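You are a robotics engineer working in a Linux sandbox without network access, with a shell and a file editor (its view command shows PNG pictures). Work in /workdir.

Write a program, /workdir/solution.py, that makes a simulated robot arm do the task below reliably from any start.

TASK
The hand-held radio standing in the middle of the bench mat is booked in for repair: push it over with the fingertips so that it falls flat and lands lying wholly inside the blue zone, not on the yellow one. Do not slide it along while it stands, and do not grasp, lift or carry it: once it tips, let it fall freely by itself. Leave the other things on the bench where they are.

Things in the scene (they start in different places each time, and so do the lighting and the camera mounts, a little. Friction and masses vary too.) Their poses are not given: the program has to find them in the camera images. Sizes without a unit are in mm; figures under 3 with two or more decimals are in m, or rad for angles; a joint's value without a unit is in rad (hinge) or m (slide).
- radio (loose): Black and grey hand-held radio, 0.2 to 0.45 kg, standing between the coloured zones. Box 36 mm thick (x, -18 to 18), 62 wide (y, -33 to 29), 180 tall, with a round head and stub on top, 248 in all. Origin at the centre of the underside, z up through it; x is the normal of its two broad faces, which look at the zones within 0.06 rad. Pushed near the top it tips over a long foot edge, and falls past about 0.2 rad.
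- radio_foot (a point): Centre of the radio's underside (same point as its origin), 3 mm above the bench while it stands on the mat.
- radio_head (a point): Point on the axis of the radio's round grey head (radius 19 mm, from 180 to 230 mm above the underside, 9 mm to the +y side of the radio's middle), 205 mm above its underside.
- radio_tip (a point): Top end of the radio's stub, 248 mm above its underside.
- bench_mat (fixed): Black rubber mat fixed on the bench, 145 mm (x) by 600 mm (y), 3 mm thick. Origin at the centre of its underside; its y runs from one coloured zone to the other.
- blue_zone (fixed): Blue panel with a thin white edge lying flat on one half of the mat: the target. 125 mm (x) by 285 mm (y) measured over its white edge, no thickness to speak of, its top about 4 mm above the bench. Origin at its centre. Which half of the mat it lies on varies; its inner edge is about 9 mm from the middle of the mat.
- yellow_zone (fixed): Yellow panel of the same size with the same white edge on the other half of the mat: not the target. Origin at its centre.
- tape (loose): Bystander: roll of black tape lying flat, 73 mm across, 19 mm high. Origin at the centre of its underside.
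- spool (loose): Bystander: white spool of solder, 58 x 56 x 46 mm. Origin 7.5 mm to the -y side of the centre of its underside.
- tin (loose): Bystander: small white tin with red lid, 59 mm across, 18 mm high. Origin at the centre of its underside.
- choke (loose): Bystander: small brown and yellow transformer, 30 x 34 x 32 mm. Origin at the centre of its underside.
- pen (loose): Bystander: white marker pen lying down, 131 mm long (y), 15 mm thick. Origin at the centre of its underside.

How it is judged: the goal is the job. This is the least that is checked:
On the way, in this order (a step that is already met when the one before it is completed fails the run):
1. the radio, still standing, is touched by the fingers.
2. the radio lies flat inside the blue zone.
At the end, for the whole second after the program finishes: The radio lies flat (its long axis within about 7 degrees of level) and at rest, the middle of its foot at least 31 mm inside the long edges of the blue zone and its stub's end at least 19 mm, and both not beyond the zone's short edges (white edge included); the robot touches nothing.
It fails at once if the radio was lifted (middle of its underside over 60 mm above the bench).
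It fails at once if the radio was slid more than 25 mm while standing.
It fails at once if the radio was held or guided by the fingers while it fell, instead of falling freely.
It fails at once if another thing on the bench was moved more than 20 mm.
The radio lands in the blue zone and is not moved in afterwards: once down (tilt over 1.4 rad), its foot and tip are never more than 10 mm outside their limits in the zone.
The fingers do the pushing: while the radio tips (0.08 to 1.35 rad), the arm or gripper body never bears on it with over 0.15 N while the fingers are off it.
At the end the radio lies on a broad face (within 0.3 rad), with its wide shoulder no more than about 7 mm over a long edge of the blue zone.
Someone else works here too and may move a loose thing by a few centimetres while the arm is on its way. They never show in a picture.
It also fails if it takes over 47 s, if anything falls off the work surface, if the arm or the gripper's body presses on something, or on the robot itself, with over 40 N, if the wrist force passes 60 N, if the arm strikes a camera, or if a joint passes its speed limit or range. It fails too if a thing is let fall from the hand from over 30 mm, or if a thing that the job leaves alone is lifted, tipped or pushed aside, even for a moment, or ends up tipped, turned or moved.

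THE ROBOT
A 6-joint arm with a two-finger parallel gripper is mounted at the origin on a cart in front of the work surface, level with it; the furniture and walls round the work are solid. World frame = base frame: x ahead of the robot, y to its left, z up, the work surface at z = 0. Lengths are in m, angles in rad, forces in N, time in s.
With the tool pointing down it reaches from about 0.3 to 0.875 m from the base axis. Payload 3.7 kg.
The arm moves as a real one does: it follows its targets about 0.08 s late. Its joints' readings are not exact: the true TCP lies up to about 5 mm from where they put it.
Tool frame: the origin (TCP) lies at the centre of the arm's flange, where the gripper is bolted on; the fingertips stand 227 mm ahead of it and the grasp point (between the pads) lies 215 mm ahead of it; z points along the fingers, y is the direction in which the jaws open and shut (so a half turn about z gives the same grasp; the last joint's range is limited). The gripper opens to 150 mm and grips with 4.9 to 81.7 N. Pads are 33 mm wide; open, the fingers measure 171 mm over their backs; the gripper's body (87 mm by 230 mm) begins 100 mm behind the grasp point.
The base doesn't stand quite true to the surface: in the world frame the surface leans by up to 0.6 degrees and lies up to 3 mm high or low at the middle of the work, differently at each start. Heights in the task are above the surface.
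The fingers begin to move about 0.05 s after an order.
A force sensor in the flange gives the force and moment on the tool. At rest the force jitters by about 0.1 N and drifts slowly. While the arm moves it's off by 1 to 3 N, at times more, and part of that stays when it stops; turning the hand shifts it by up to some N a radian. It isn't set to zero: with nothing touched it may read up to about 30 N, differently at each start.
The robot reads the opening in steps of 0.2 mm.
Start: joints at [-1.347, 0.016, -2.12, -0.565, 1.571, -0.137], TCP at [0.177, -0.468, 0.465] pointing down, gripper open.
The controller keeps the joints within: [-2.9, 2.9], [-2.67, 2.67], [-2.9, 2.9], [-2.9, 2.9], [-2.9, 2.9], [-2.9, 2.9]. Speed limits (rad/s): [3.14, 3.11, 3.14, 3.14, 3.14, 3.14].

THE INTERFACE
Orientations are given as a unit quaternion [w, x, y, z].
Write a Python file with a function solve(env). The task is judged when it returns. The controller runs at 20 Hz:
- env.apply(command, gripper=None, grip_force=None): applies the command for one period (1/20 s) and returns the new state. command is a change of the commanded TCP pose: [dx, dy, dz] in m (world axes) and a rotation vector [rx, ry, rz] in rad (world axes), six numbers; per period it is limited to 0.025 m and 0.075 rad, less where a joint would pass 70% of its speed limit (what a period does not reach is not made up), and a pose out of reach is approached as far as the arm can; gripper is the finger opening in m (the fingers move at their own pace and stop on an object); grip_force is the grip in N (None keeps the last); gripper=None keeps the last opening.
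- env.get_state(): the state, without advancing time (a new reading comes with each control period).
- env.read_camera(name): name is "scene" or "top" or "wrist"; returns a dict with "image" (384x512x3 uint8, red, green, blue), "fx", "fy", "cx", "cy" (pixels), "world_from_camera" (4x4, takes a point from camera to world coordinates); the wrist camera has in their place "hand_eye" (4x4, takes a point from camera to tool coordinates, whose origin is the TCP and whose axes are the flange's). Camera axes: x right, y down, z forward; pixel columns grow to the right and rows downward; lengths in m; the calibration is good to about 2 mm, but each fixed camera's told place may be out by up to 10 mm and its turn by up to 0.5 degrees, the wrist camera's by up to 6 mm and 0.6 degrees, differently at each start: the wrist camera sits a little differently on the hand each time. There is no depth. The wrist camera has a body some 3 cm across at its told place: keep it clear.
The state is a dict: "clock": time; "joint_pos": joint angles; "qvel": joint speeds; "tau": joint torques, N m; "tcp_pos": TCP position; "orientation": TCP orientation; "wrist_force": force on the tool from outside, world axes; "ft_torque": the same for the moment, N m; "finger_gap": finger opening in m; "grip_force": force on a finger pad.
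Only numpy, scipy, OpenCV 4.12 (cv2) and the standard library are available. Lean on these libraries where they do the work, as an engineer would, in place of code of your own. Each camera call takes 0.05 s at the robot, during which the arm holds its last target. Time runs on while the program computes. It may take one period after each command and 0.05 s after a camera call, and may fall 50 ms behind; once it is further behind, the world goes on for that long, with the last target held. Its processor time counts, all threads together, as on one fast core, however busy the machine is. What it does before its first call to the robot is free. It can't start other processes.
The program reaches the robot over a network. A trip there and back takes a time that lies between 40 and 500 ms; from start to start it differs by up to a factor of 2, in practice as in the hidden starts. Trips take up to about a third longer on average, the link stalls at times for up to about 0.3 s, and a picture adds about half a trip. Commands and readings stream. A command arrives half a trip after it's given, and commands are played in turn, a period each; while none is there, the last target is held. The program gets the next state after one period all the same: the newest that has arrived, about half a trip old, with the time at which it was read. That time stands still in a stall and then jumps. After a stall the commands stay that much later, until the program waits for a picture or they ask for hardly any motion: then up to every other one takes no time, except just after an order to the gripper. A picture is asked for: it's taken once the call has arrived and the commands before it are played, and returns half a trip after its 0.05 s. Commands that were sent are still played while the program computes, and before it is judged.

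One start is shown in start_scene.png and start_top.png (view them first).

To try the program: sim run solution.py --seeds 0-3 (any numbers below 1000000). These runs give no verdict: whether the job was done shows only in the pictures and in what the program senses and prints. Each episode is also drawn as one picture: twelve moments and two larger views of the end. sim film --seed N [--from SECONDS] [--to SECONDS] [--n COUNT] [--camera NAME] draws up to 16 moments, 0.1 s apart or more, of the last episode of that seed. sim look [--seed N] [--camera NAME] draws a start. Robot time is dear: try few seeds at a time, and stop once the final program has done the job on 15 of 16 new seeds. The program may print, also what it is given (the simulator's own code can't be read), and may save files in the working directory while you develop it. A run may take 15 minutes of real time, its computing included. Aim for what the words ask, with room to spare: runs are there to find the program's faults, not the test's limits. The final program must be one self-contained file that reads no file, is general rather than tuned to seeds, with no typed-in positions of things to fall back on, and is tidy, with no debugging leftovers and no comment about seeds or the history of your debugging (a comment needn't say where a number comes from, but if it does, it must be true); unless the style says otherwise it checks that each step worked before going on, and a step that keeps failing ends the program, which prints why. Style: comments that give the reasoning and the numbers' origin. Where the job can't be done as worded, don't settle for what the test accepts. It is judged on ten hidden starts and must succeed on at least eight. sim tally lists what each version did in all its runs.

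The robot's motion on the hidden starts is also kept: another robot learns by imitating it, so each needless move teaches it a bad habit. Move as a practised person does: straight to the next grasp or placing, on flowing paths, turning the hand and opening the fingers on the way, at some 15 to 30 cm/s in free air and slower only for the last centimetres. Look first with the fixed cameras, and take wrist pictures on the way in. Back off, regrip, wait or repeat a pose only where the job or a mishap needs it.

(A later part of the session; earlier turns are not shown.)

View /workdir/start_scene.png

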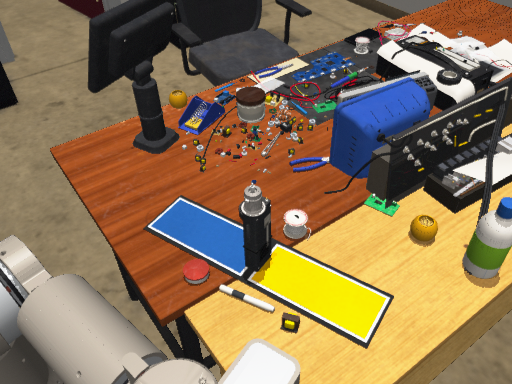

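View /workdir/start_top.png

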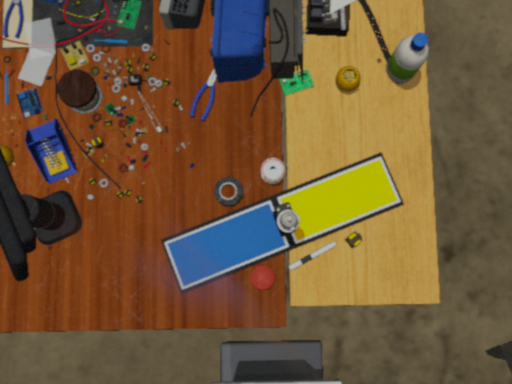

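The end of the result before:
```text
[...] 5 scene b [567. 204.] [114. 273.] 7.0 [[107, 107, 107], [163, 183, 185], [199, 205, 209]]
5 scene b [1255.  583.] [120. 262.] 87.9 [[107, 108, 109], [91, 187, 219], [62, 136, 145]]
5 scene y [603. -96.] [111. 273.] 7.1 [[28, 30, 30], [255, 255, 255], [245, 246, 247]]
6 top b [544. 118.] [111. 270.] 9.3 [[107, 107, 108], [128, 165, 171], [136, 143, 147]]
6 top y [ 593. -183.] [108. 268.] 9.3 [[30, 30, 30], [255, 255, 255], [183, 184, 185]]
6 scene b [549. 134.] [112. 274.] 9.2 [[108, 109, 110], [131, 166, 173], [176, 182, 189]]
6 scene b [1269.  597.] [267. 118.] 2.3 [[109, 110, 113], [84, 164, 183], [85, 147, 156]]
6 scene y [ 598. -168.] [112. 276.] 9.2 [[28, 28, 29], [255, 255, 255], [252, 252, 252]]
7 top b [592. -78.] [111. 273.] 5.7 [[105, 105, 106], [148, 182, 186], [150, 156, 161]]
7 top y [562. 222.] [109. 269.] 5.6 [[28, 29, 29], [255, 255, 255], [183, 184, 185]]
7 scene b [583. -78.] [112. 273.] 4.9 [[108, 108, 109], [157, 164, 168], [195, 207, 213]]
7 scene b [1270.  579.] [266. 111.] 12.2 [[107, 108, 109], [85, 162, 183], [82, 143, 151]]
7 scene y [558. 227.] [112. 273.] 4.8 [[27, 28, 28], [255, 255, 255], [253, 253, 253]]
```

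```bash
cd /workdir; cat > exp1.py <<'E'
import numpy as np, cv2, pickle, os
from scipy.spatial.transform import Rotation as Rot
def bp(cam,uv,z):
    T=cam['world_from_camera'];d=np.c_[(uv[:,0]-cam['cx'])/cam['fx'],(uv[:,1]-cam['cy'])/cam['fy'],np.ones(len(uv))]@T[:3,:3].T
    return T[:3,3]+d*((z-T[2,3])/d[:,2])[:,None]
def zones(c):
    hsv=cv2.cvtColor(c['image'],cv2.COLOR_RGB2HSV);o=[]
    for lo,hi in (((95,80,30),(125,255,255)),((20,185,60),(42,255,255))):
        m=cv2.inRange(hsv,lo,hi);m=cv2.morphologyEx(m,cv2.MORPH_OPEN,np.ones((3,3)))
        for k in cv2.findContours(m,cv2.RETR_EXTERNAL,cv2.CHAIN_APPROX_NONE)[0]:
            if len(k)<100: continue
            r=cv2.minAreaRect((bp(c,k[:,0].astype(float),.004)[:,:2]*1000).astype('f4'))
            if abs(max(r[1])-270)<20 and abs(min(r[1])-110)<15: o.append(np.array(r[0])/1000)
    return o
def att(yaw,tilt): return Rot.from_euler('ZY',[yaw,-tilt])*Rot.from_euler('x',np.pi)
def solve(env):
    log={}
    def snap(tag,names):
        for n in names:
            c=env.read_camera(n); c['s']=env.get_state(); log[tag+n]=c
    snap('0',['top']); b,y=zones(log['0top']); mid=(b+y)/2; u=(b-y)/np.linalg.norm(b-y)
    s=env.get_state(); R=Rot.from_quat(s['orientation'],scalar_first=True); cmd=[s['tcp_pos'].copy(),R]
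    def go(tip,R):
        p=tip-R.apply([0,0,.227]); st=env.apply(np.r_[p-cmd[0],(R*cmd[1].inv()).as_rotvec()],gripper=.002,grip_force=10); cmd[:]=p,R; return st
    p0=s['tcp_pos']+R.apply([0,0,.227]); x=R.apply([1,0,0]); y0=np.arctan2(x[1],x[0]); y1=np.arctan2(u[1],u[0])
    p3=np.r_[mid-.095*u,.175]; v=np.array([-u[1],u[0]]); v*=-np.sign(v[0])
    c=np.r_[p3[:2]+.15*v,.2] if u[1]<0 else (p0+p3)/2
    n=70;tilt=.35
    for k in range(1,n+1):
        t=k/n; t=.5*t+.5*(t*t*(3-2*t)); t=(1-np.cos(np.pi*k/n))/2
        st=go((1-t)**2*p0+2*t*(1-t)*c+t*t*p3,att(y0+(y1-y0)*t,tilt*t))
    snap('1',['wrist']); st=env.get_state(); print(st['clock'],st['joint_pos'],st['tcp_pos']-cmd[0],st['qvel'],st['finger_gap'])
    snap('1',['scene','top'])
    p4=np.r_[mid+.03*u,.16]; F=[]
    for k in range(1,43):
        st=go(p3+(p4-p3)*k/42,cmd[1]); F.append(np.r_[st['clock'],st['tcp_pos'],st['wrist_force']])
    for k in range(10): go(p4,cmd[1])
    snap('2',['wrist','scene','top']); log['F']=np.array(F); log['mat']=(mid,u)
    i=0
    while os.path.exists(f'd/e{i}.pkl'): i+=1
    pickle.dump(log,open(f'd/e{i}.pkl','wb'))
E
sim run exp1.py --seeds 0; sim run exp1.py --seeds 5; ls pics
```

```text
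seed 0: ran (8.97 s)
  peaks (forces smoothed over 0.04 s; joint_speed as a share of its limit): {'wrist_N': 0.69, 'joint_speed': 0.38}
  printed:
    3.9 [ 0.13670307  0.34359558 -1.96522253 -0.68782406  1.22340192  1.71693233] [-1.00069787e-04 -2.31451525e-05  3.26853646e-04] [ 0.00031886 -0.00180857 -0.00050917  0.00021412 -0.00057181  0.00299339] 0.001947
seed 0 drawn, picture: /workdir/pics/film_9_0.png
1 run
seed 5: ran (9.74 s)
  peaks (forces smoothed over 0.04 s; joint_speed as a share of its limit): {'wrist_N': 0.63, 'joint_speed': 0.26}
  printed:
    4.1083 [-0.3254121   0.35593491 -1.8568571  -0.48793455  1.88813282 -2.03371205] [-0.000259   -0.0001734   0.00082083] [-1.13513566e-03 -1.02788858e-03  2.76401377e-03  2.62795615e-03
     -6.69195627e-05 -4.44326964e-03] 0.001947
seed 5 drawn, picture: /workdir/pics/film_10_5.png
1 run
film_10_5.png
film_9_0.png
look_1.png
look_2.png
```

```bash
cd /workdir; cat > m2.py <<'E'
import pickle,cv2,numpy as np
rows=[]
for i in (0,1):
    L=pickle.load(open(f'd/e{i}.pkl','rb'))
    for t in '12': rows.append(np.hstack([L[t+n]['image'][...,::-1] for n in ('wrist','scene','top')]))
cv2.imwrite('d/m.png',np.vstack(rows))
E
python3 m2.py
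```

View /workdir/d/m.png

View /workdir/pics/film_9_0.png

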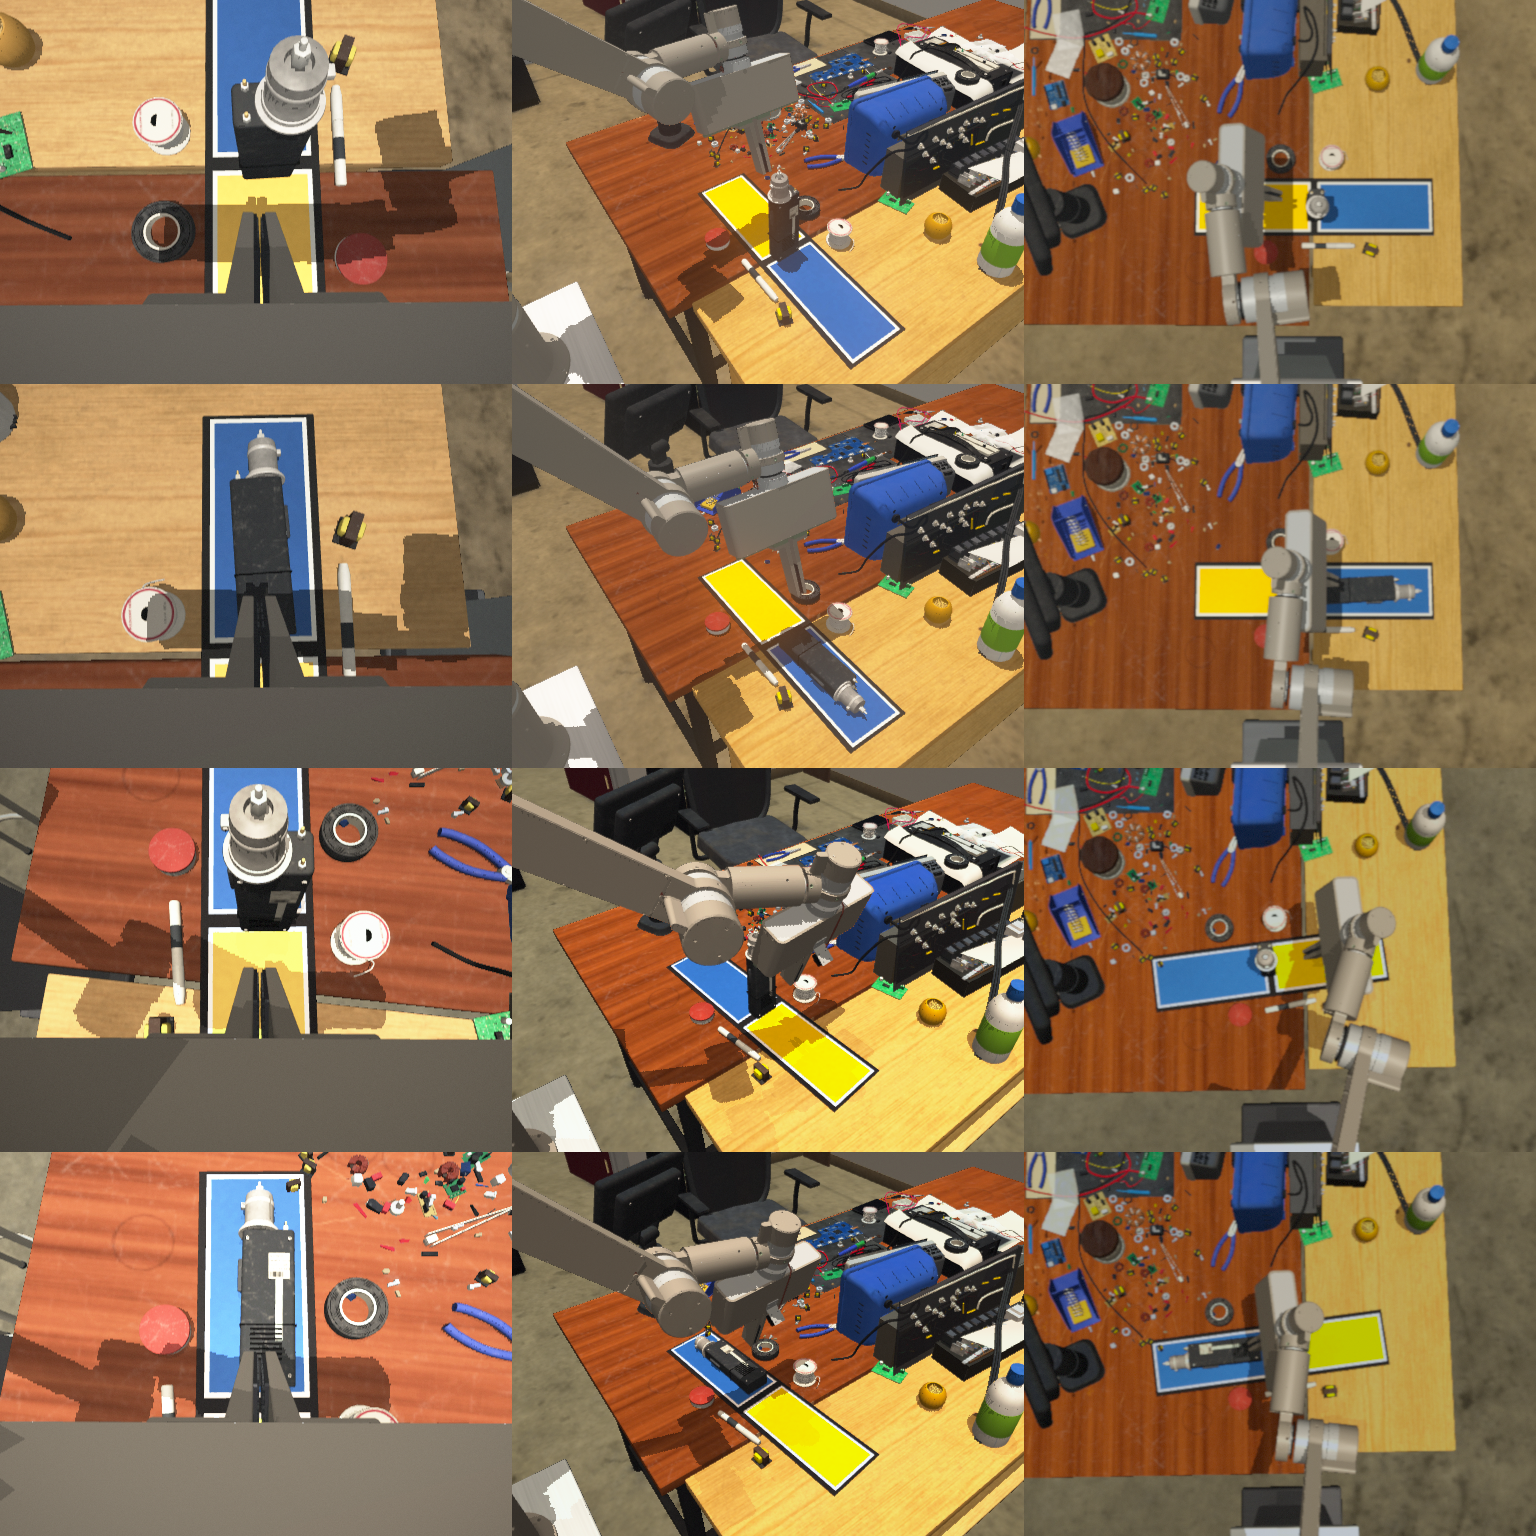

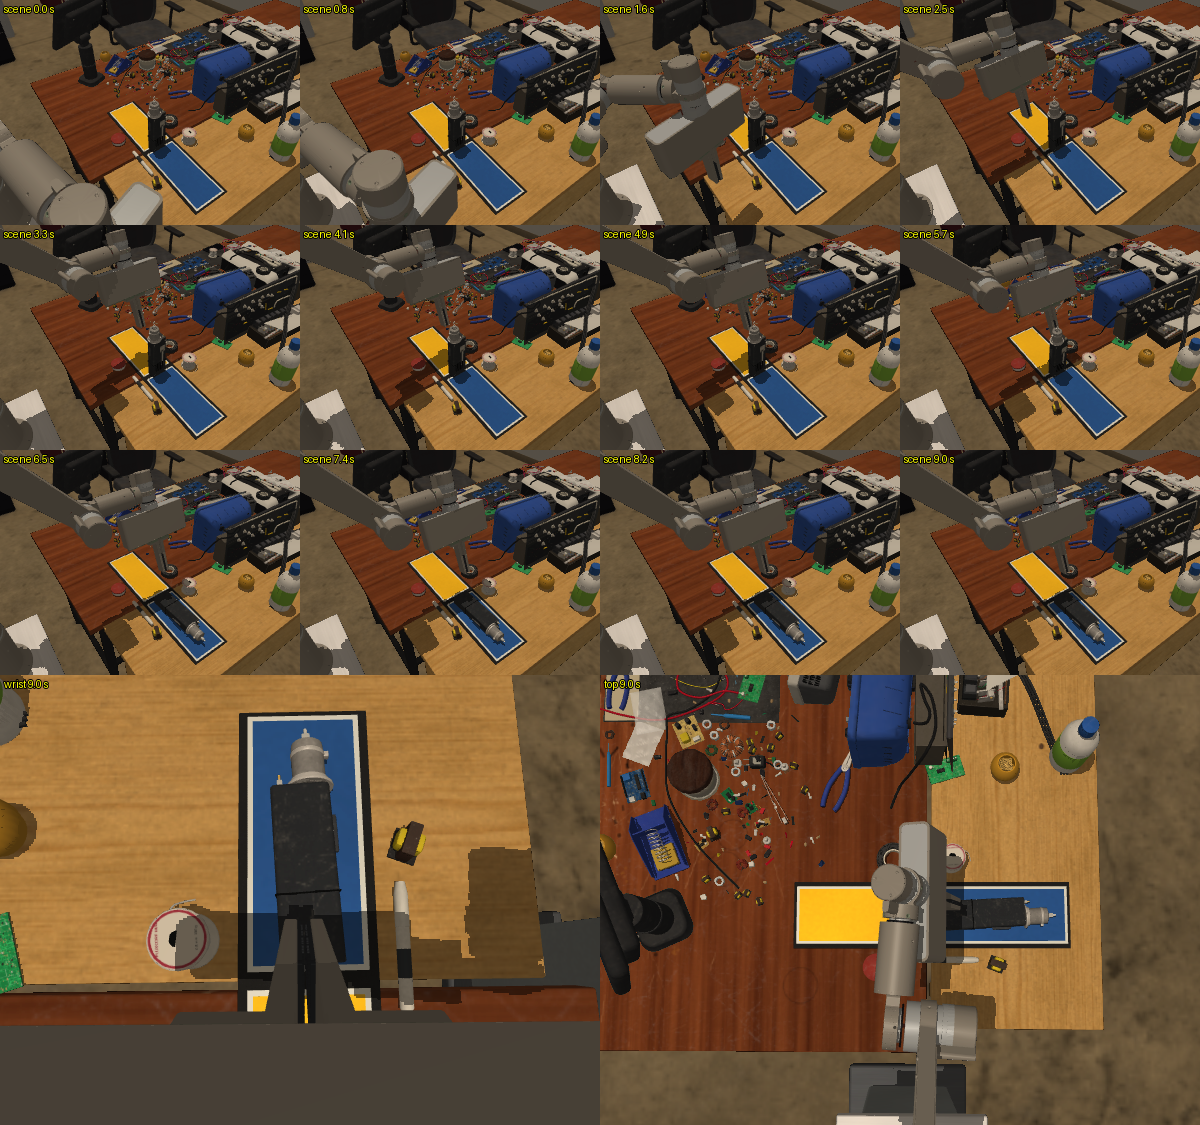

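```bash
cd /workdir; cat > solution.py <<'E'
"""Tip the standing radio over into the blue zone with closed fingertips.

1. A fixed camera finds the two zones: their middle and the way to the blue one.
2. One sweep brings the hand to a stand-off over the yellow zone, facing the radio.
3. A wrist picture places the radio. It is taken this late because someone may
   have moved the radio, and because the fixed cameras may be 2 cm out.
4. A slow, level push takes the radio just past its balance; it falls by itself.
5. A wrist picture checks the landing. A radio that still stands is pushed again.

Lengths are in m, angles in rad. "Tip" is the point between the two fingertips.
"""
from typing import NamedTuple

import cv2
import numpy as np
from scipy.ndimage import uniform_filter1d
from scipy.optimize import minimize
from scipy.spatial.transform import Rotation

# ---- Sizes from the task description, unless marked as measured ----
PERIOD = 0.05
TIP_IN_TOOL = np.array([0.0, 0.0, 0.227])
PAD_HALF_WIDTH = 0.0165
MAT_TOP, ZONE_TOP = 0.003, 0.004
ZONE_LENGTH, ZONE_WIDTH = 0.285, 0.125
ZONE_SPACING = ZONE_LENGTH + 2 * 0.009
WHITE_EDGE = 0.007                      # measured: the colour covers 271 x 111 mm
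COLOUR_SIZE = np.array([ZONE_LENGTH, ZONE_WIDTH]) - 2 * WHITE_EDGE
RADIO_HALF_THICK = 0.018
RADIO_SIDES = (-0.033, 0.029)
RADIO_BOX_TOP, RADIO_HEAD_TOP, RADIO_TOP = 0.180, 0.230, 0.248
HEAD_Y, HEAD_RADIUS = 0.009, 0.019
COLLAR_RADIUS, STUB_RADIUS = 0.023, 0.003   # estimated from the pictures
BALANCE_TILT = 0.2
FOOT_MARGIN, STUB_MARGIN = 0.031, 0.019     # required inside the zone's long edges

# OpenCV HSV bounds, set round the measured colours: blue has hue 103-110, yellow
# hue 22-31. The pale bench is nearly yellow too, but far less saturated.
BLUE = (95, 70, 25), (125, 255, 255)
YELLOW = (20, 185, 60), (42, 255, 255)

# ---- The push ----
# High on the flat face, but 20 mm below its top to allow for height errors. From
# here the radio tips before it slides for any friction above 18 / 160 = 0.11.
PUSH_HEIGHT = 0.160
# Leaning the fingers forward makes their ends touch first, keeps the gripper's
# body back from the head and lets the wrist camera see the landing place.
LEAN = 0.35
# 32 mm brings the radio to its balance. The other 25 mm cover the wrist camera's
# error (up to 10 mm) and the stop; by then the radio has fallen away ahead.
PUSH_TRAVEL = PUSH_HEIGHT * np.tan(BALANCE_TILT) + 0.025
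# Leaves 60 mm before the face: 20 for the fixed camera's error, the rest in case
# the radio has been moved towards the hand.
STAND_OFF = 0.095
SLOW_GAP = 0.015        # slow down this far before the face
FALL_TIME = 0.6         # from balance to flat takes about 0.5 s
FINGER_GAP = 0.002      # fingers together, but not squeezing each other
TRIES = 3

# ---- Speeds ----
FREE_SPEED = 0.28
PUSH_SPEED = 0.06       # a knock would throw the radio at about 0.28 m/s
TURN_SPEED = 1.35       # 90% of the 0.075 rad per period that a command may ask
ACCELERATION = 0.6


class Failure(Exception):
    """A step did not work; the message says why."""


def heading(yaw):
    return np.array([np.cos(yaw), np.sin(yaw)])


def left_of(direction):
    return np.array([-direction[1], direction[0]])


# ---------------------------------------------------------------- seeing

class View:
    """A picture and the pinhole camera that took it."""

    def __init__(self, shot, world_from_camera):
        self.image = shot["image"]
        self.focal = np.array([shot["fx"], shot["fy"]])
        self.centre = np.array([shot["cx"], shot["cy"]])
        self.axes, self.origin = world_from_camera[:3, :3], world_from_camera[:3, 3]

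    def project(self, points):
        local = (points - self.origin) @ self.axes
        return local[:, :2] / local[:, 2:] * self.focal + self.centre

    def on_plane(self, pixels, height):
        """World x, y at which the pixels' rays meet a level plane."""
        rays = np.c_[(pixels - self.centre) / self.focal, np.ones(len(pixels))] @ self.axes.T
        return (self.origin + rays * ((height - self.origin[2]) / rays[:, 2:]))[:, :2]


def colour_patches(view, bounds):
    """Outlines, on the zones' plane, of the sizeable patches of one colour."""
    mask = cv2.inRange(cv2.cvtColor(view.image, cv2.COLOR_RGB2HSV), *bounds)
    mask = cv2.morphologyEx(mask, cv2.MORPH_OPEN, np.ones((3, 3), np.uint8))
    contours, _ = cv2.findContours(mask, cv2.RETR_EXTERNAL, cv2.CHAIN_APPROX_NONE)
    return [view.on_plane(c[:, 0], ZONE_TOP) for c in contours if cv2.contourArea(c) > 300]


def bounding_box(points):
    """Centre, (length, width) and long axis of the smallest rectangle round points."""
    centre, size, degrees = cv2.minAreaRect(points.astype(np.float32))
    axis = heading(np.radians(degrees if size[0] > size[1] else degrees + 90))
    return np.array(centre), np.array([max(size), min(size)]), axis


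def find_mat(view):
    """The mat's middle and the direction to blue, or None.

    The bench holds other blue and yellow things, so a zone must have the right
    size (within 25 mm) and its partner must lie at the right distance.
    """
    def zone_centres(bounds):
        boxes = map(bounding_box, colour_patches(view, bounds))
        return [centre for centre, size, _ in boxes if np.abs(size - COLOUR_SIZE).max() < 0.025]

    for blue in zone_centres(BLUE):
        for yellow in zone_centres(YELLOW):
            spacing = np.linalg.norm(blue - yellow)
            if abs(spacing - ZONE_SPACING) < 0.025:
                return (blue + yellow) / 2, (blue - yellow) / spacing
    return None


def radio_parts():
    """The radio's convex parts, as points in its own frame."""
    def ring(radius, height):
        angles = np.linspace(0, 2 * np.pi, 16, endpoint=False)
        return np.c_[heading(angles).T * radius + [0, HEAD_Y], np.full(16, height)]

    box = np.array([[x, y, z] for x in (-RADIO_HALF_THICK, RADIO_HALF_THICK)
                    for y in RADIO_SIDES for z in (0, RADIO_BOX_TOP)])
    return [box, ring(COLLAR_RADIUS, RADIO_BOX_TOP),
            np.r_[ring(HEAD_RADIUS, RADIO_BOX_TOP), ring(HEAD_RADIUS, RADIO_HEAD_TOP)],
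            np.r_[ring(STUB_RADIUS, RADIO_HEAD_TOP), ring(STUB_RADIUS, RADIO_TOP)]]


RADIO_PARTS = radio_parts()


class Radio(NamedTuple):
    foot: np.ndarray    # x, y of the middle of the underside
    yaw: float          # the way it would fall, or has fallen
    side: int           # +1 if its own x is the way it falls, -1 if it is turned round
    lying: bool

    def to_world(self, points):
        x, y, z = (points * [self.side, self.side, 1]).T
        ahead, up = (z, RADIO_HALF_THICK - x) if self.lying else (x, z)
        way = heading(self.yaw)
        return np.c_[self.foot + np.outer(ahead, way) + np.outer(y, left_of(way)), MAT_TOP + up]


class RadioFinder:
    """Fits the radio's outline to a wrist picture.

    The radio is black and grey, while the zones and the bench are strongly
    coloured whatever the light. Colourless pixels vote +1, coloured ones -1, and
    the best pose is the one whose outline collects the most votes.
    """
    SCALE = 0.5         # half size is enough for 1-2 mm and keeps the pause short
    # The grey hand must not vote: its outline in the wrist picture (pixels), read
    # off the pictures, with some room for the camera's play on its mount.
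    HAND = np.array([(0, 384), (0, 262), (205, 262), (228, 190), (286, 190),
                     (309, 262), (512, 262), (512, 384)])

    def __init__(self, view):
        self.view = view
        image = cv2.resize(view.image, None, fx=self.SCALE, fy=self.SCALE,
                           interpolation=cv2.INTER_AREA).astype(np.float32)
        high, low = image.max(axis=2), image.min(axis=2)
        # The 25 keeps noise in the near-black body from looking like colour.
        saturation = (high - low) / (high + 25)
        # Measured: the radio is mostly below 0.15, its background above 0.4.
        self.votes = np.clip((0.28 - saturation) / 0.08, -1, 1)
        cv2.fillPoly(self.votes, [np.int32(self.HAND * self.SCALE)], 0)

    def outline(self, radio):
        mask = np.zeros(self.votes.shape, np.uint8)
        for part in RADIO_PARTS:
            pixels = (self.view.project(radio.to_world(part)) + 0.5) * self.SCALE - 0.5
            cv2.fillConvexPoly(mask, cv2.convexHull(np.int32(pixels * 16)), 1, shift=4)
        return mask.view(bool)

    def score(self, radio):
        return self.votes[self.outline(radio)].sum()

    def purity(self, radio):
        """Mean vote inside the outline: 1 if no colour at all shows through it."""
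        votes = self.votes[self.outline(radio)]
        return votes.sum() / max(np.abs(votes).sum(), 1)

    def fit(self, near, yaw, lying):
        """The best pose within some 5 cm of `near`, whichever way round it is."""
        offsets = np.linspace(-0.05, 0.05, 9)
        rough = max((Radio(near + (dx, dy), yaw, 1, lying) for dx in offsets for dy in offsets),
                    key=self.score)
        steps = np.array([0.008, 0.008, 0.05])

        def refine(side):
            def pose(p):
                return Radio(rough.foot + p[:2] * steps[:2], yaw + p[2] * steps[2], side, lying)

            best = minimize(lambda p: -self.score(pose(p)), np.zeros(3), method="Nelder-Mead",
                            options={"initial_simplex": np.eye(4, 3) - 0.25,
                                     "xatol": 0.05, "fatol": 3, "maxfev": 80})
            return pose(best.x)

        return max(refine(1), refine(-1), key=self.score)


def landing_margins(view, radio, middle, way):
    """How far the lying radio is inside each limit of the blue zone.

    The zone is measured in the same picture as the radio, so that the camera's
    errors cancel. The hand may hide its near end, so the far end is the datum.
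    """
    expected = middle + way * ZONE_SPACING / 2
    frame = np.c_[way, left_of(way)]
    patches = [p for p in colour_patches(view, BLUE)
               if np.all(np.abs((p - expected) @ frame) < COLOUR_SIZE / 2 + 0.04)]
    if not patches:
        raise Failure("the radio is down, but the blue zone is not in sight")
    centre, size, axis = bounding_box(np.vstack(patches))
    axis *= np.sign(axis @ way)
    centre += axis * (size[0] - COLOUR_SIZE[0]) / 2

    ends = radio.to_world(np.array([[0, 0, 0], [0, HEAD_Y, RADIO_TOP]]))[:, :2]
    foot, stub = (ends - centre) @ np.c_[axis, left_of(axis)]
    return {"foot to near edge": ZONE_LENGTH / 2 + foot[0],
            "stub to far edge": ZONE_LENGTH / 2 - stub[0],
            "foot sideways": ZONE_WIDTH / 2 - abs(foot[1]) - FOOT_MARGIN,
            "stub sideways": ZONE_WIDTH / 2 - abs(stub[1]) - STUB_MARGIN}


# ---------------------------------------------------------------- moving

def hand_rotation(yaw, lean):
    """Fingers down, camera side facing `yaw`, fingertips leaning that way by `lean`."""
    return Rotation.from_euler("ZYX", [yaw, -lean, np.pi])


def curve(start, control, end):
    """Points of a quadratic Bezier curve."""
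    t = np.linspace(0, 1, 100)[:, None]
    return (1 - t) ** 2 * start + 2 * t * (1 - t) * control + t ** 2 * end


def timetable(distance, limit):
    """Distance covered at each period, from rest to rest, under the speed limits."""
    limit = np.r_[0, limit[1:-1], 0]
    # The speed at each point must allow reaching the limit at every other point.
    reach = 2 * ACCELERATION * np.abs(distance[:, None] - distance)
    speed = np.sqrt((limit ** 2 + reach).min(axis=1))
    times = np.r_[0, np.cumsum(2 * np.diff(distance) / (speed[1:] + speed[:-1]))]
    ticks = np.arange(-PERIOD, times[-1] + 3 * PERIOD, PERIOD)
    # Averaging over 5 periods rounds off the corners of the speed profile.
    return uniform_filter1d(np.interp(ticks, times, distance), 5, mode="nearest")


class Arm:
    """Streams tip paths. Commands are increments, so the target is tracked here;
    the readings arrive too late to steer by and serve to check each arrival."""

    def __init__(self, env):
        self.env = env
        self.position, self.rotation = self.measured()
        facing = self.rotation.apply([1, 0, 0])
        self.yaw, self.lean = np.arctan2(facing[1], facing[0]), 0.0

    @property
    def tip(self):
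        return self.position + self.rotation.apply(TIP_IN_TOOL)

    def measured(self):
        state = self.env.get_state()
        return (np.array(state["tcp_pos"]),
                Rotation.from_quat(np.roll(state["orientation"], -1)))

    def follow(self, path, limit, yaw):
        """Run the tip along `path`, turning, leaning and closing the hand on the way."""
        distance = np.r_[0, np.cumsum(np.linalg.norm(np.diff(path, axis=0), axis=1))]
        turn, tilt = yaw - self.yaw, LEAN - self.lean
        turn_limit = TURN_SPEED * distance[-1] / max(np.hypot(turn, tilt), 1e-6)
        limit = np.minimum(np.broadcast_to(limit, distance.shape), turn_limit)
        for covered in timetable(distance, limit):
            share = covered / distance[-1]
            rotation = hand_rotation(self.yaw + share * turn, self.lean + share * tilt)
            tip = np.array([np.interp(covered, distance, column) for column in path.T])
            position = tip - rotation.apply(TIP_IN_TOOL)
            step = np.r_[position - self.position, (rotation * self.rotation.inv()).as_rotvec()]
            self.env.apply(step, gripper=FINGER_GAP, grip_force=10)
            self.position, self.rotation = position, rotation
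        self.yaw, self.lean = yaw, LEAN

    def hold(self, seconds):
        for _ in range(round(seconds / PERIOD)):
            self.env.apply(np.zeros(6))

    def wrist_view(self):
        """A wrist picture, with a check that the hand has reached its target."""
        shot = self.env.read_camera("wrist")
        # A stalled link can leave the readings behind the picture; allow it 1 s.
        for _ in range(round(1 / PERIOD)):
            position, rotation = self.measured()
            miss = np.linalg.norm(position + rotation.apply(TIP_IN_TOOL) - self.tip)
            if miss < 0.005:
                tool = np.eye(4)
                tool[:3, :3], tool[:3, 3] = rotation.as_matrix(), position
                return View(shot, tool @ shot["hand_eye"])
            self.hold(PERIOD)
        raise Failure(f"the fingertips stopped {miss * 1000:.0f} mm from their target")


# ---------------------------------------------------------------- the job

def locate_mat(env):
    for name in ("top", "scene") * 2:
        shot = env.read_camera(name)
        mat = find_mat(View(shot, shot["world_from_camera"]))
        if mat is not None:
            return mat
    raise Failure("neither fixed camera shows the blue and yellow zones")


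def stand_off(foot, way):
    return np.r_[foot - STAND_OFF * way, MAT_TOP + PUSH_HEIGHT]


def approach(arm, middle, way):
    """Sweep to the stand-off, well above the bystanders (46 mm at most)."""
    start, goal = arm.tip, stand_off(middle, way)
    control = (start + goal) / 2
    if (start[:2] - goal[:2]) @ way > 0:
        # The hand starts on the blue side. Coming in square to the mat, from the
        # side it is already on, it never gets nearer the radio than the stand-off.
        across = left_of(way) * np.sign((start[:2] - goal[:2]) @ left_of(way))
        control[:2] = goal[:2] + 0.15 * across
    # The last joint is near mid-range when the camera side faces away from the
    # base, so take the turn that stays within half a turn of that.
    outward = np.arctan2(goal[1], goal[0])
    yaw = outward + (np.arctan2(way[1], way[0]) - outward + np.pi) % (2 * np.pi) - np.pi
    arm.follow(curve(start, control, goal), FREE_SPEED, yaw)


def locate_radio(arm, near):
    for _ in range(TRIES):
        finder = RadioFinder(arm.wrist_view())
        radio = finder.fit(near, arm.yaw, lying=False)
        if finder.purity(radio) > 0.7:
            return radio
    raise Failure("the wrist camera shows no standing radio in front of the hand")


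def push(arm, radio, way):
    """Line up with the middle of the face and tip the radio, in one stroke.

    The radio pivots on its foot edge, so it is its own heading that aims the fall;
    a push on the middle of the face keeps it from twisting.
    """
    face = radio.to_world(np.array([[0, np.mean(RADIO_SIDES), PUSH_HEIGHT]]))[0]
    ahead = np.r_[way, 0]
    face -= RADIO_HALF_THICK * ahead
    # It is the leading corner of the leaning fingers that touches.
    touch = face - PAD_HALF_WIDTH * (np.cos(LEAN) * ahead + [0, 0, np.sin(LEAN)])

    start = arm.tip
    gap = max((touch - start) @ ahead, 0.004)
    lined_up = touch - min(SLOW_GAP, gap / 2) * ahead
    control = (lined_up + touch - gap * ahead) / 2
    lead_in = curve(start, control, lined_up)
    stroke = np.linspace(lined_up, touch + PUSH_TRAVEL * ahead, 100)
    limit = np.r_[np.full(len(lead_in) - 1, FREE_SPEED), np.full(len(stroke), PUSH_SPEED)]
    arm.follow(np.r_[lead_in[:-1], stroke], limit, arm.yaw)
    arm.hold(FALL_TIME)


def find_fallen(view, radio, yaw):
    """The lying radio, or None if the picture is not of a radio lying ahead."""
    finder = RadioFinder(view)
    # Pivoting on its far edge puts the foot half a thickness further on.
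    fallen = finder.fit(radio.foot + RADIO_HALF_THICK * heading(yaw), yaw, lying=True)
    upright = finder.fit(radio.foot + PUSH_TRAVEL / 2 * heading(yaw), yaw, lying=False)
    if finder.purity(fallen) > 0.7 and finder.score(fallen) > finder.score(upright):
        return fallen
    return None


def tip_radio(env):
    middle, way = locate_mat(env)
    arm = Arm(env)
    approach(arm, middle, way)
    foot = middle
    for attempt in range(TRIES):
        if attempt:
            print("The radio has not fallen: backing off to look again.")
            arm.follow(np.linspace(arm.tip, stand_off(foot, way), 100), FREE_SPEED, arm.yaw)
        radio = locate_radio(arm, foot)
        foot = radio.foot
        along, across = (foot - middle) @ np.c_[way, left_of(way)] * 1000
        print(f"Radio found {along:+.0f} mm along and {across:+.0f} mm across the mat.")
        push(arm, radio, way)
        view = arm.wrist_view()
        fallen = find_fallen(view, radio, arm.yaw)
        if fallen is not None:
            return landing_margins(view, fallen, middle, way)
    raise Failure(f"the radio still stands after {TRIES} pushes")


def solve(env):
    try:
        margins = tip_radio(env)
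    except Failure as reason:
        print(f"Stopped: {reason}.")
        return
    # A bad landing is only reported: the radio must not be moved in afterwards.
    verdict = "inside" if min(margins.values()) >= 0 else "NOT wholly inside"
    spare = ", ".join(f"{name} {value * 1000:.0f}" for name, value in margins.items())
    print(f"The radio lies {verdict} the blue zone. To spare (mm): {spare}.")
E
cat > off.py <<'E'
import pickle,time,cv2,numpy as np,sys,glob
from solution import *
def wv(c):
    s=c['s'];T=np.eye(4);T[:3,:3]=Rotation.from_quat(np.roll(s['orientation'],-1)).as_matrix();T[:3,3]=s['tcp_pos'];return View(c,T@c['hand_eye'])
def draw(v,r):
    im=cv2.resize(v.image[...,::-1],None,fx=2,fy=2)
    for p in RADIO_PARTS: cv2.polylines(im,[cv2.convexHull(np.int32((v.project(r.to_world(p))+.5)*2))],True,(0,255,0))
    cv2.polylines(im,[np.int32(RadioFinder.HAND*2)],True,(0,0,255))
    return im[:560,320:720]
if __name__=='__main__':
  for i in range(8):
    D=pickle.load(open(f'd/cap{i}.pkl','rb'))
    print([np.round(np.r_[find_mat(View(D[n],D[n]['world_from_camera']))],3) for n in('top','scene')])
  ims=[];vs=[]
  for i in (0,1):
    L=pickle.load(open(f'd/e{i}.pkl','rb'));mid,u=L['mat'];yaw=np.arctan2(u[1],u[0])
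    for t in '12':
        v=wv(L[t+'wrist']);t0=time.process_time();f=RadioFinder(v)
        a=f.fit(mid,yaw,False);dt=time.process_time()-t0;b=f.fit(mid+.018*u,yaw,True)
        for r in a,b: print(i,t,r.lying,np.round((r.foot-mid)@np.c_[u,left_of(u)]*1000,1),round(r.yaw-yaw,3),r.side,f.score(r),f.purity(r),dt)
        ims.append(draw(v,a if t=='1' else b)); vs.append(cv2.cvtColor(cv2.resize(np.uint8(f.votes*127+128),None,fx=4,fy=4)[:560,320:720],cv2.COLOR_GRAY2BGR))
        if t=='2': print(landing_margins(v,b,mid,u))
  cv2.imwrite('d/m.png',np.vstack([np.hstack(ims),np.hstack(vs)]))
E
python3 off.py
```

View /workdir/d/m.png

```text
[array([ 0.579, -0.042, -0.001, -1.   ]), array([ 0.576, -0.036, -0.004, -1.   ])]
[array([ 0.559,  0.094,  0.388, -0.922]), array([ 0.57 ,  0.082,  0.383, -0.924])]
[array([ 0.536, -0.057,  0.244, -0.97 ]), array([ 0.533, -0.05 ,  0.247, -0.969])]
[array([ 0.557, -0.034,  0.036, -0.999]), array([ 0.543, -0.028,  0.031, -1.   ])]
[array([ 0.587,  0.005,  0.027, -1.   ]), array([ 0.591,  0.007,  0.04 , -0.999])]
[array([ 0.585,  0.056, -0.113,  0.994]), array([ 0.585,  0.055, -0.119,  0.993])]
[array([ 0.568, -0.032, -0.161,  0.987]), array([ 0.574, -0.017, -0.16 ,  0.987])]
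[array([ 0.577,  0.072,  0.099, -0.995]), array([ 0.57 ,  0.075,  0.084, -0.996])]
0 1 False [ -6.8 -15.7] -0.017 -1 2387.1743 0.883892 0.03758984700000001
0 1 True [-30.9  12. ] -0.421 1 1812.5421 0.7690389 0.03758984700000001
0 2 False [82.6  6.1] 0.025 -1 906.3972 0.38242614 0.03394472699999995
0 2 True [  5.7 -14. ] 0.061 -1 1483.7865 0.8745778 0.03394472699999995
{'foot to near edge': np.float64(0.0039814192732758324), 'stub to far edge': np.float64(0.03286611336489682), 'foot sideways': np.float64(0.025694298717182658), 'stub sideways': np.float64(0.040007941351041285)}
1 1 False [ 5.4 -7.7] 0.063 1 2341.9136 0.8331794 0.032810217999999836
1 1 True [-5.9 -5.1] -0.013 -1 1686.3735 0.7852413 0.032810217999999836
1 2 False [ 85.4 -19.1] -0.161 1 1397.2744 0.5597976 0.03684758599999993
1 2 True [ 28.7 -10.6] 0.0 1 1660.1807 0.8485444 0.03684758599999993
{'foot to near edge': np.float64(0.010080621221288139), 'stub to far edge': np.float64(0.026879614008988167), 'foot sideways': np.float64(0.020638645199996065), 'stub sideways': np.float64(0.04046648608878278)}
```

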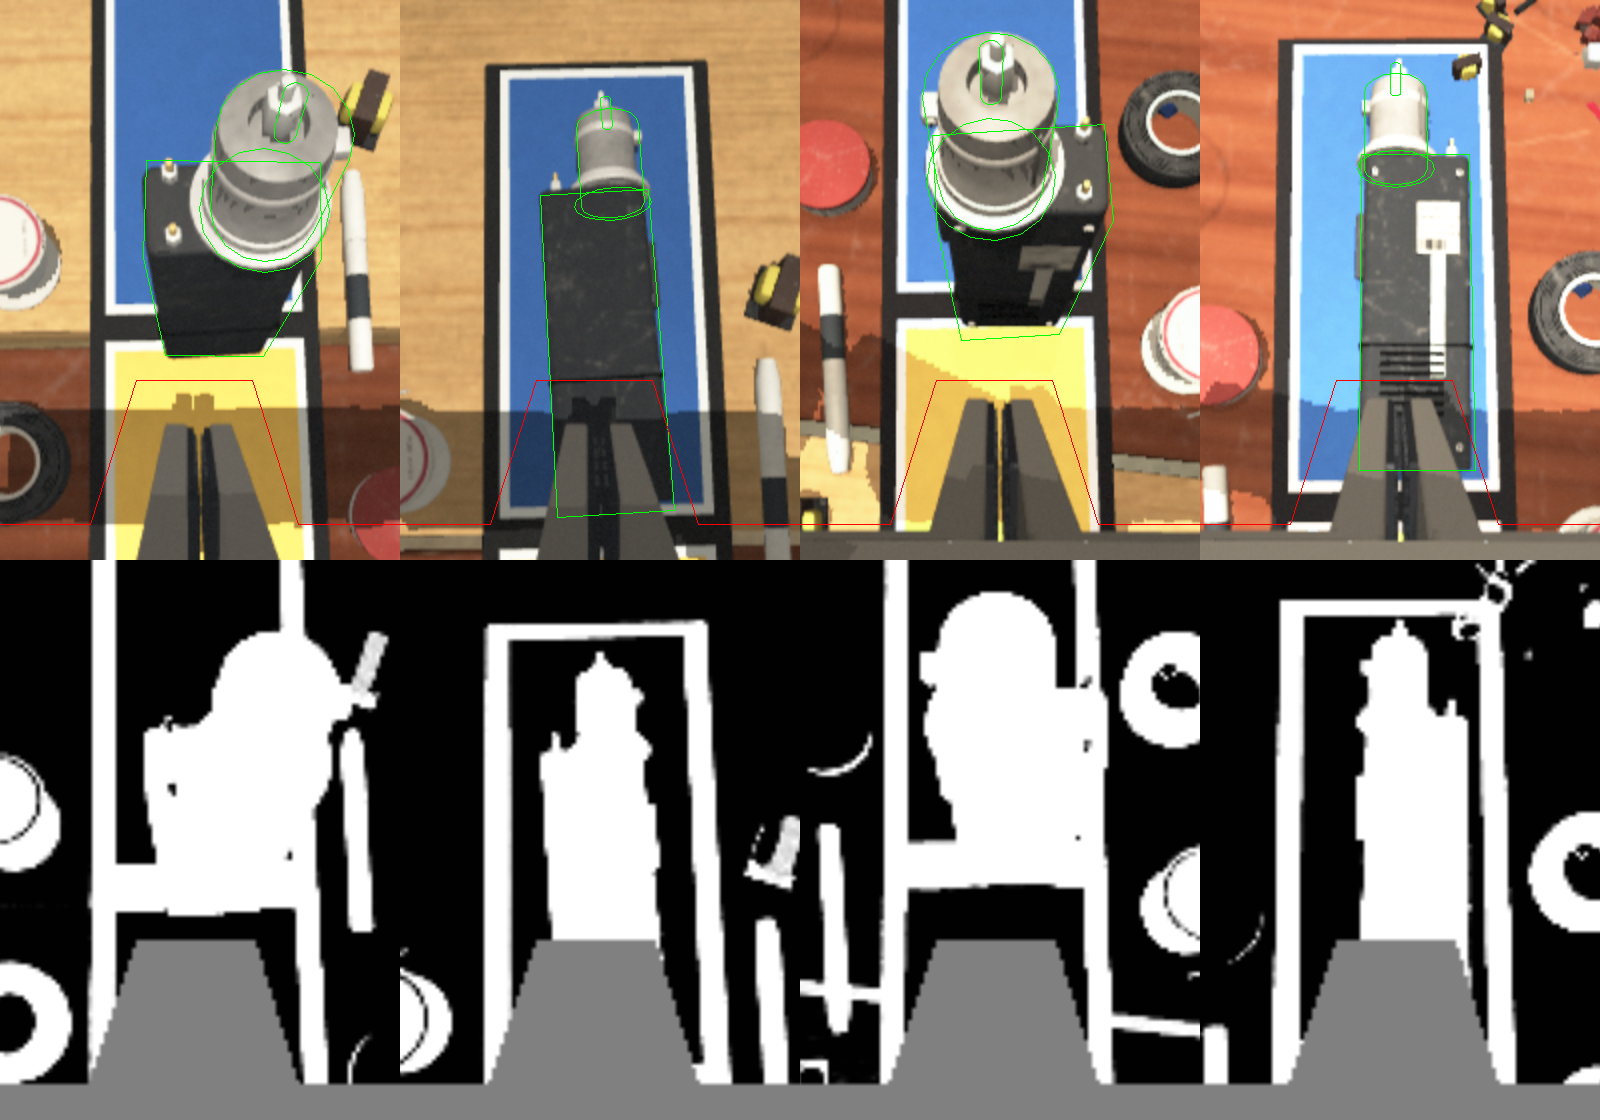

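```bash
cd /workdir; cat > z2.py <<'E'
import pickle,cv2,numpy as np
from solution import *
from off import wv
rows=[]
for i in (0,1):
    L=pickle.load(open(f'd/e{i}.pkl','rb'));mid,u=L['mat'];row=[]
    for key in ('1wrist','2wrist','2scene'):
        c=L[key];v=wv(c) if 'wrist' in key else View(c,c['world_from_camera'])
        a,b=np.meshgrid(np.arange(500)*.0004-.1,.1-np.arange(500)*.0004)
        P=np.c_[mid+np.outer(b.ravel(),u)-np.outer(a.ravel(),left_of(u)),np.full(a.size,.004)]
        m=v.project(P).reshape(500,500,2).astype('f4');im=cv2.remap(v.image[...,::-1],m,None,cv2.INTER_CUBIC)
        row.append(np.uint8(255*(im/255)**.6))
    rows.append(np.hstack(row))
cv2.imwrite('d/m.png',np.vstack(rows))
E
python3 z2.py; sim film --seed 5 --from 5.8 --to 7.3 --n 16 --camera wrist
```

View /workdir/d/m.png

```text
picture: /workdir/pics/part_0_5.png
```

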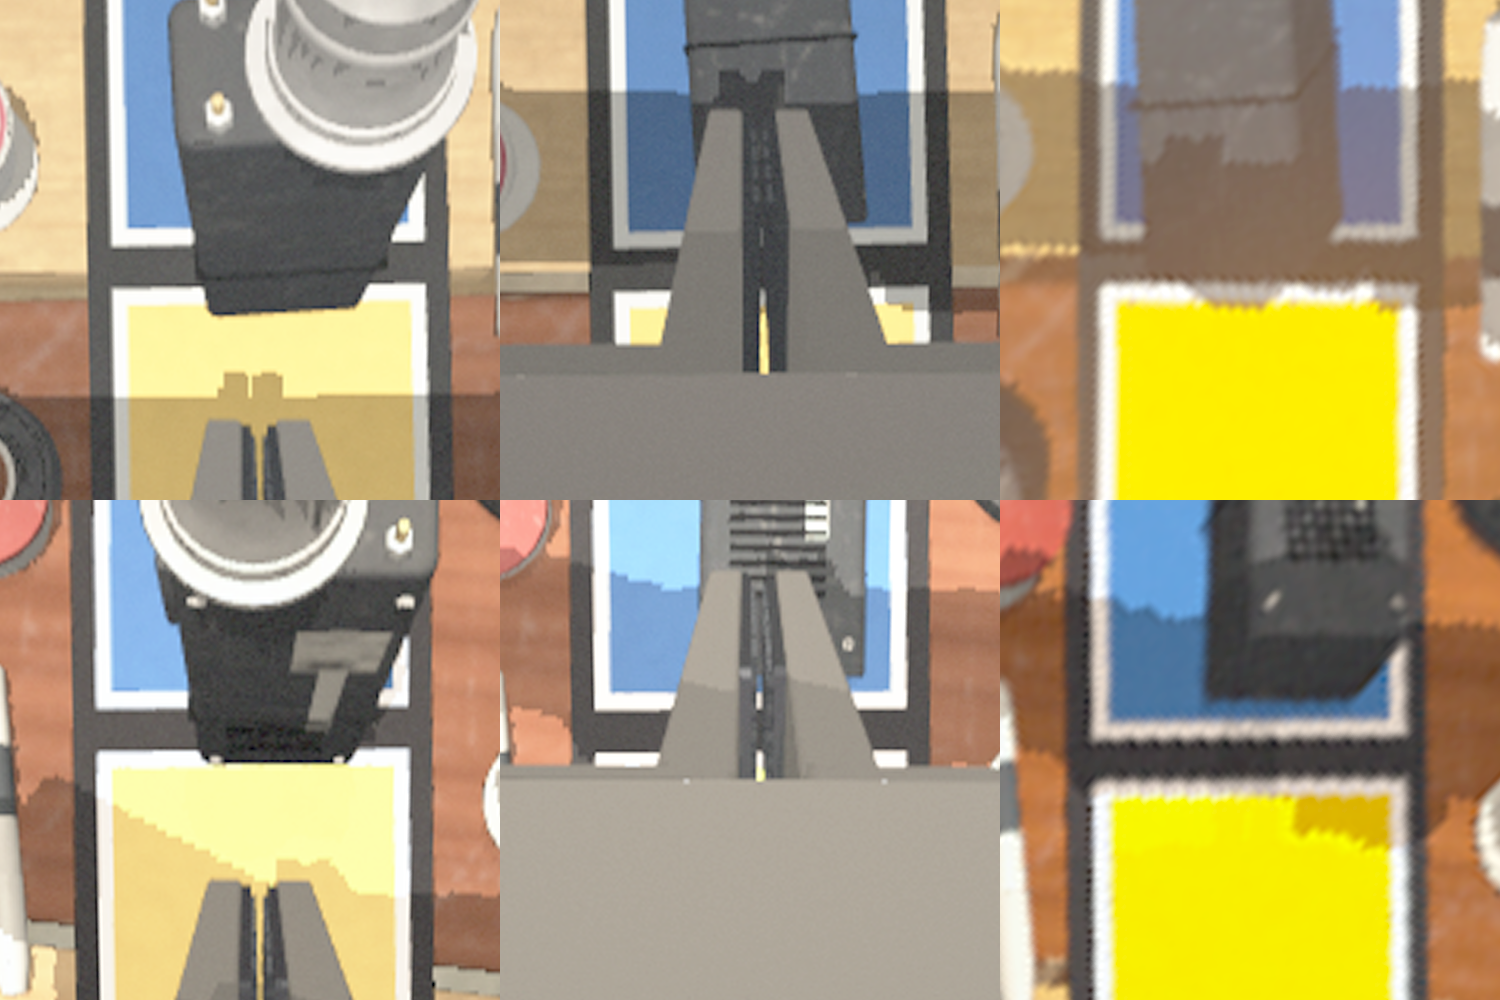

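```bash
cd /workdir; python3 - <<'E'
s=open('solution.py').read()
def R(a,b):
    global s
    assert a in s,a
    s=s.replace(a,b)
R('''HEAD_Y, HEAD_RADIUS = 0.009, 0.019
COLLAR_RADIUS, STUB_RADIUS = 0.023, 0.003   # estimated from the pictures
''','''HEAD_Y = 0.009
# Measured in wrist pictures: the head looks a little slimmer than its stated 19 mm
# and sits on a wider collar.
HEAD_RADIUS, STUB_RADIUS = 0.017, 0.003
COLLAR_RADIUS, COLLAR_HEIGHT = 0.024, 0.185
''')
R("ring(COLLAR_RADIUS, RADIO_BOX_TOP)","ring(COLLAR_RADIUS, COLLAR_HEIGHT)")
R("    SCALE = 0.5         # half size is enough for 1-2 mm and keeps the pause short\n","")
R('''        image = cv2.resize(view.image, None, fx=self.SCALE, fy=self.SCALE,
                           interpolation=cv2.INTER_AREA).astype(np.float32)
        high, low = image.max(axis=2), image.min(axis=2)
''','''        channels = cv2.split(cv2.blur(view.image.astype(np.float32), (2, 2)))
        high, low = np.maximum.reduce(channels), np.minimum.reduce(channels)
''')
R("cv2.blur(view.image.astype(np.float32), (2, 2))","view.image.astype(np.float32)")
R("[np.int32(self.HAND * self.SCALE)]","[self.HAND]")
R("(512, 384)])","(512, 384)], np.int32)")
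R("(self.view.project(radio.to_world(part)) + 0.5) * self.SCALE - 0.5","self.view.project(radio.to_world(part))")
R("FOOT_MARGIN, STUB_MARGIN = 0.031, 0.019     #","FOOT_MARGIN, STUB_MARGIN = 0.031, 0.019  #")
open('solution.py','w').write(s)
E
sed -i 's/fx=4,fy=4/fx=2,fy=2/' off.py; python3 off.py | tail -10
```

View /workdir/d/m.png

```text
0 1 False [ -6.2 -15.2] 0.128 -1 9642.094 0.9426073 0.05190275999999994
0 1 True [-27.7   9.4] -0.408 1 7246.1562 0.79701835 0.05190275999999994
0 2 False [ 95.4 -10.8] 0.128 1 3817.3345 0.37432265 0.053846209000000034
0 2 True [  8.1 -15.7] 0.078 -1 6106.2285 0.91097593 0.053846209000000034
{'foot to near edge': np.float64(0.006386025556119002), 'stub to far edge': np.float64(0.03053487354600458), 'foot sideways': np.float64(0.02391799715728468), 'stub sideways': np.float64(0.04238017153602454)}
1 1 False [ 7.1 -8.7] 0.028 1 9567.848 0.8884443 0.04075782399999994
1 1 True [ -6.8 -10.8] 0.071 1 6804.1724 0.8132575 0.04075782399999994
1 2 False [ 88.2 -19.3] -0.308 1 5780.921 0.5796126 0.05479698899999996
1 2 True [29.  -7.5] -0.019 1 7059.296 0.9340742 0.05479698899999996
{'foot to near edge': np.float64(0.010369767973644195), 'stub to far edge': np.float64(0.02648412405046853), 'foot sideways': np.float64(0.023758448276549833), 'stub sideways': np.float64(0.03867548382986509)}
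```

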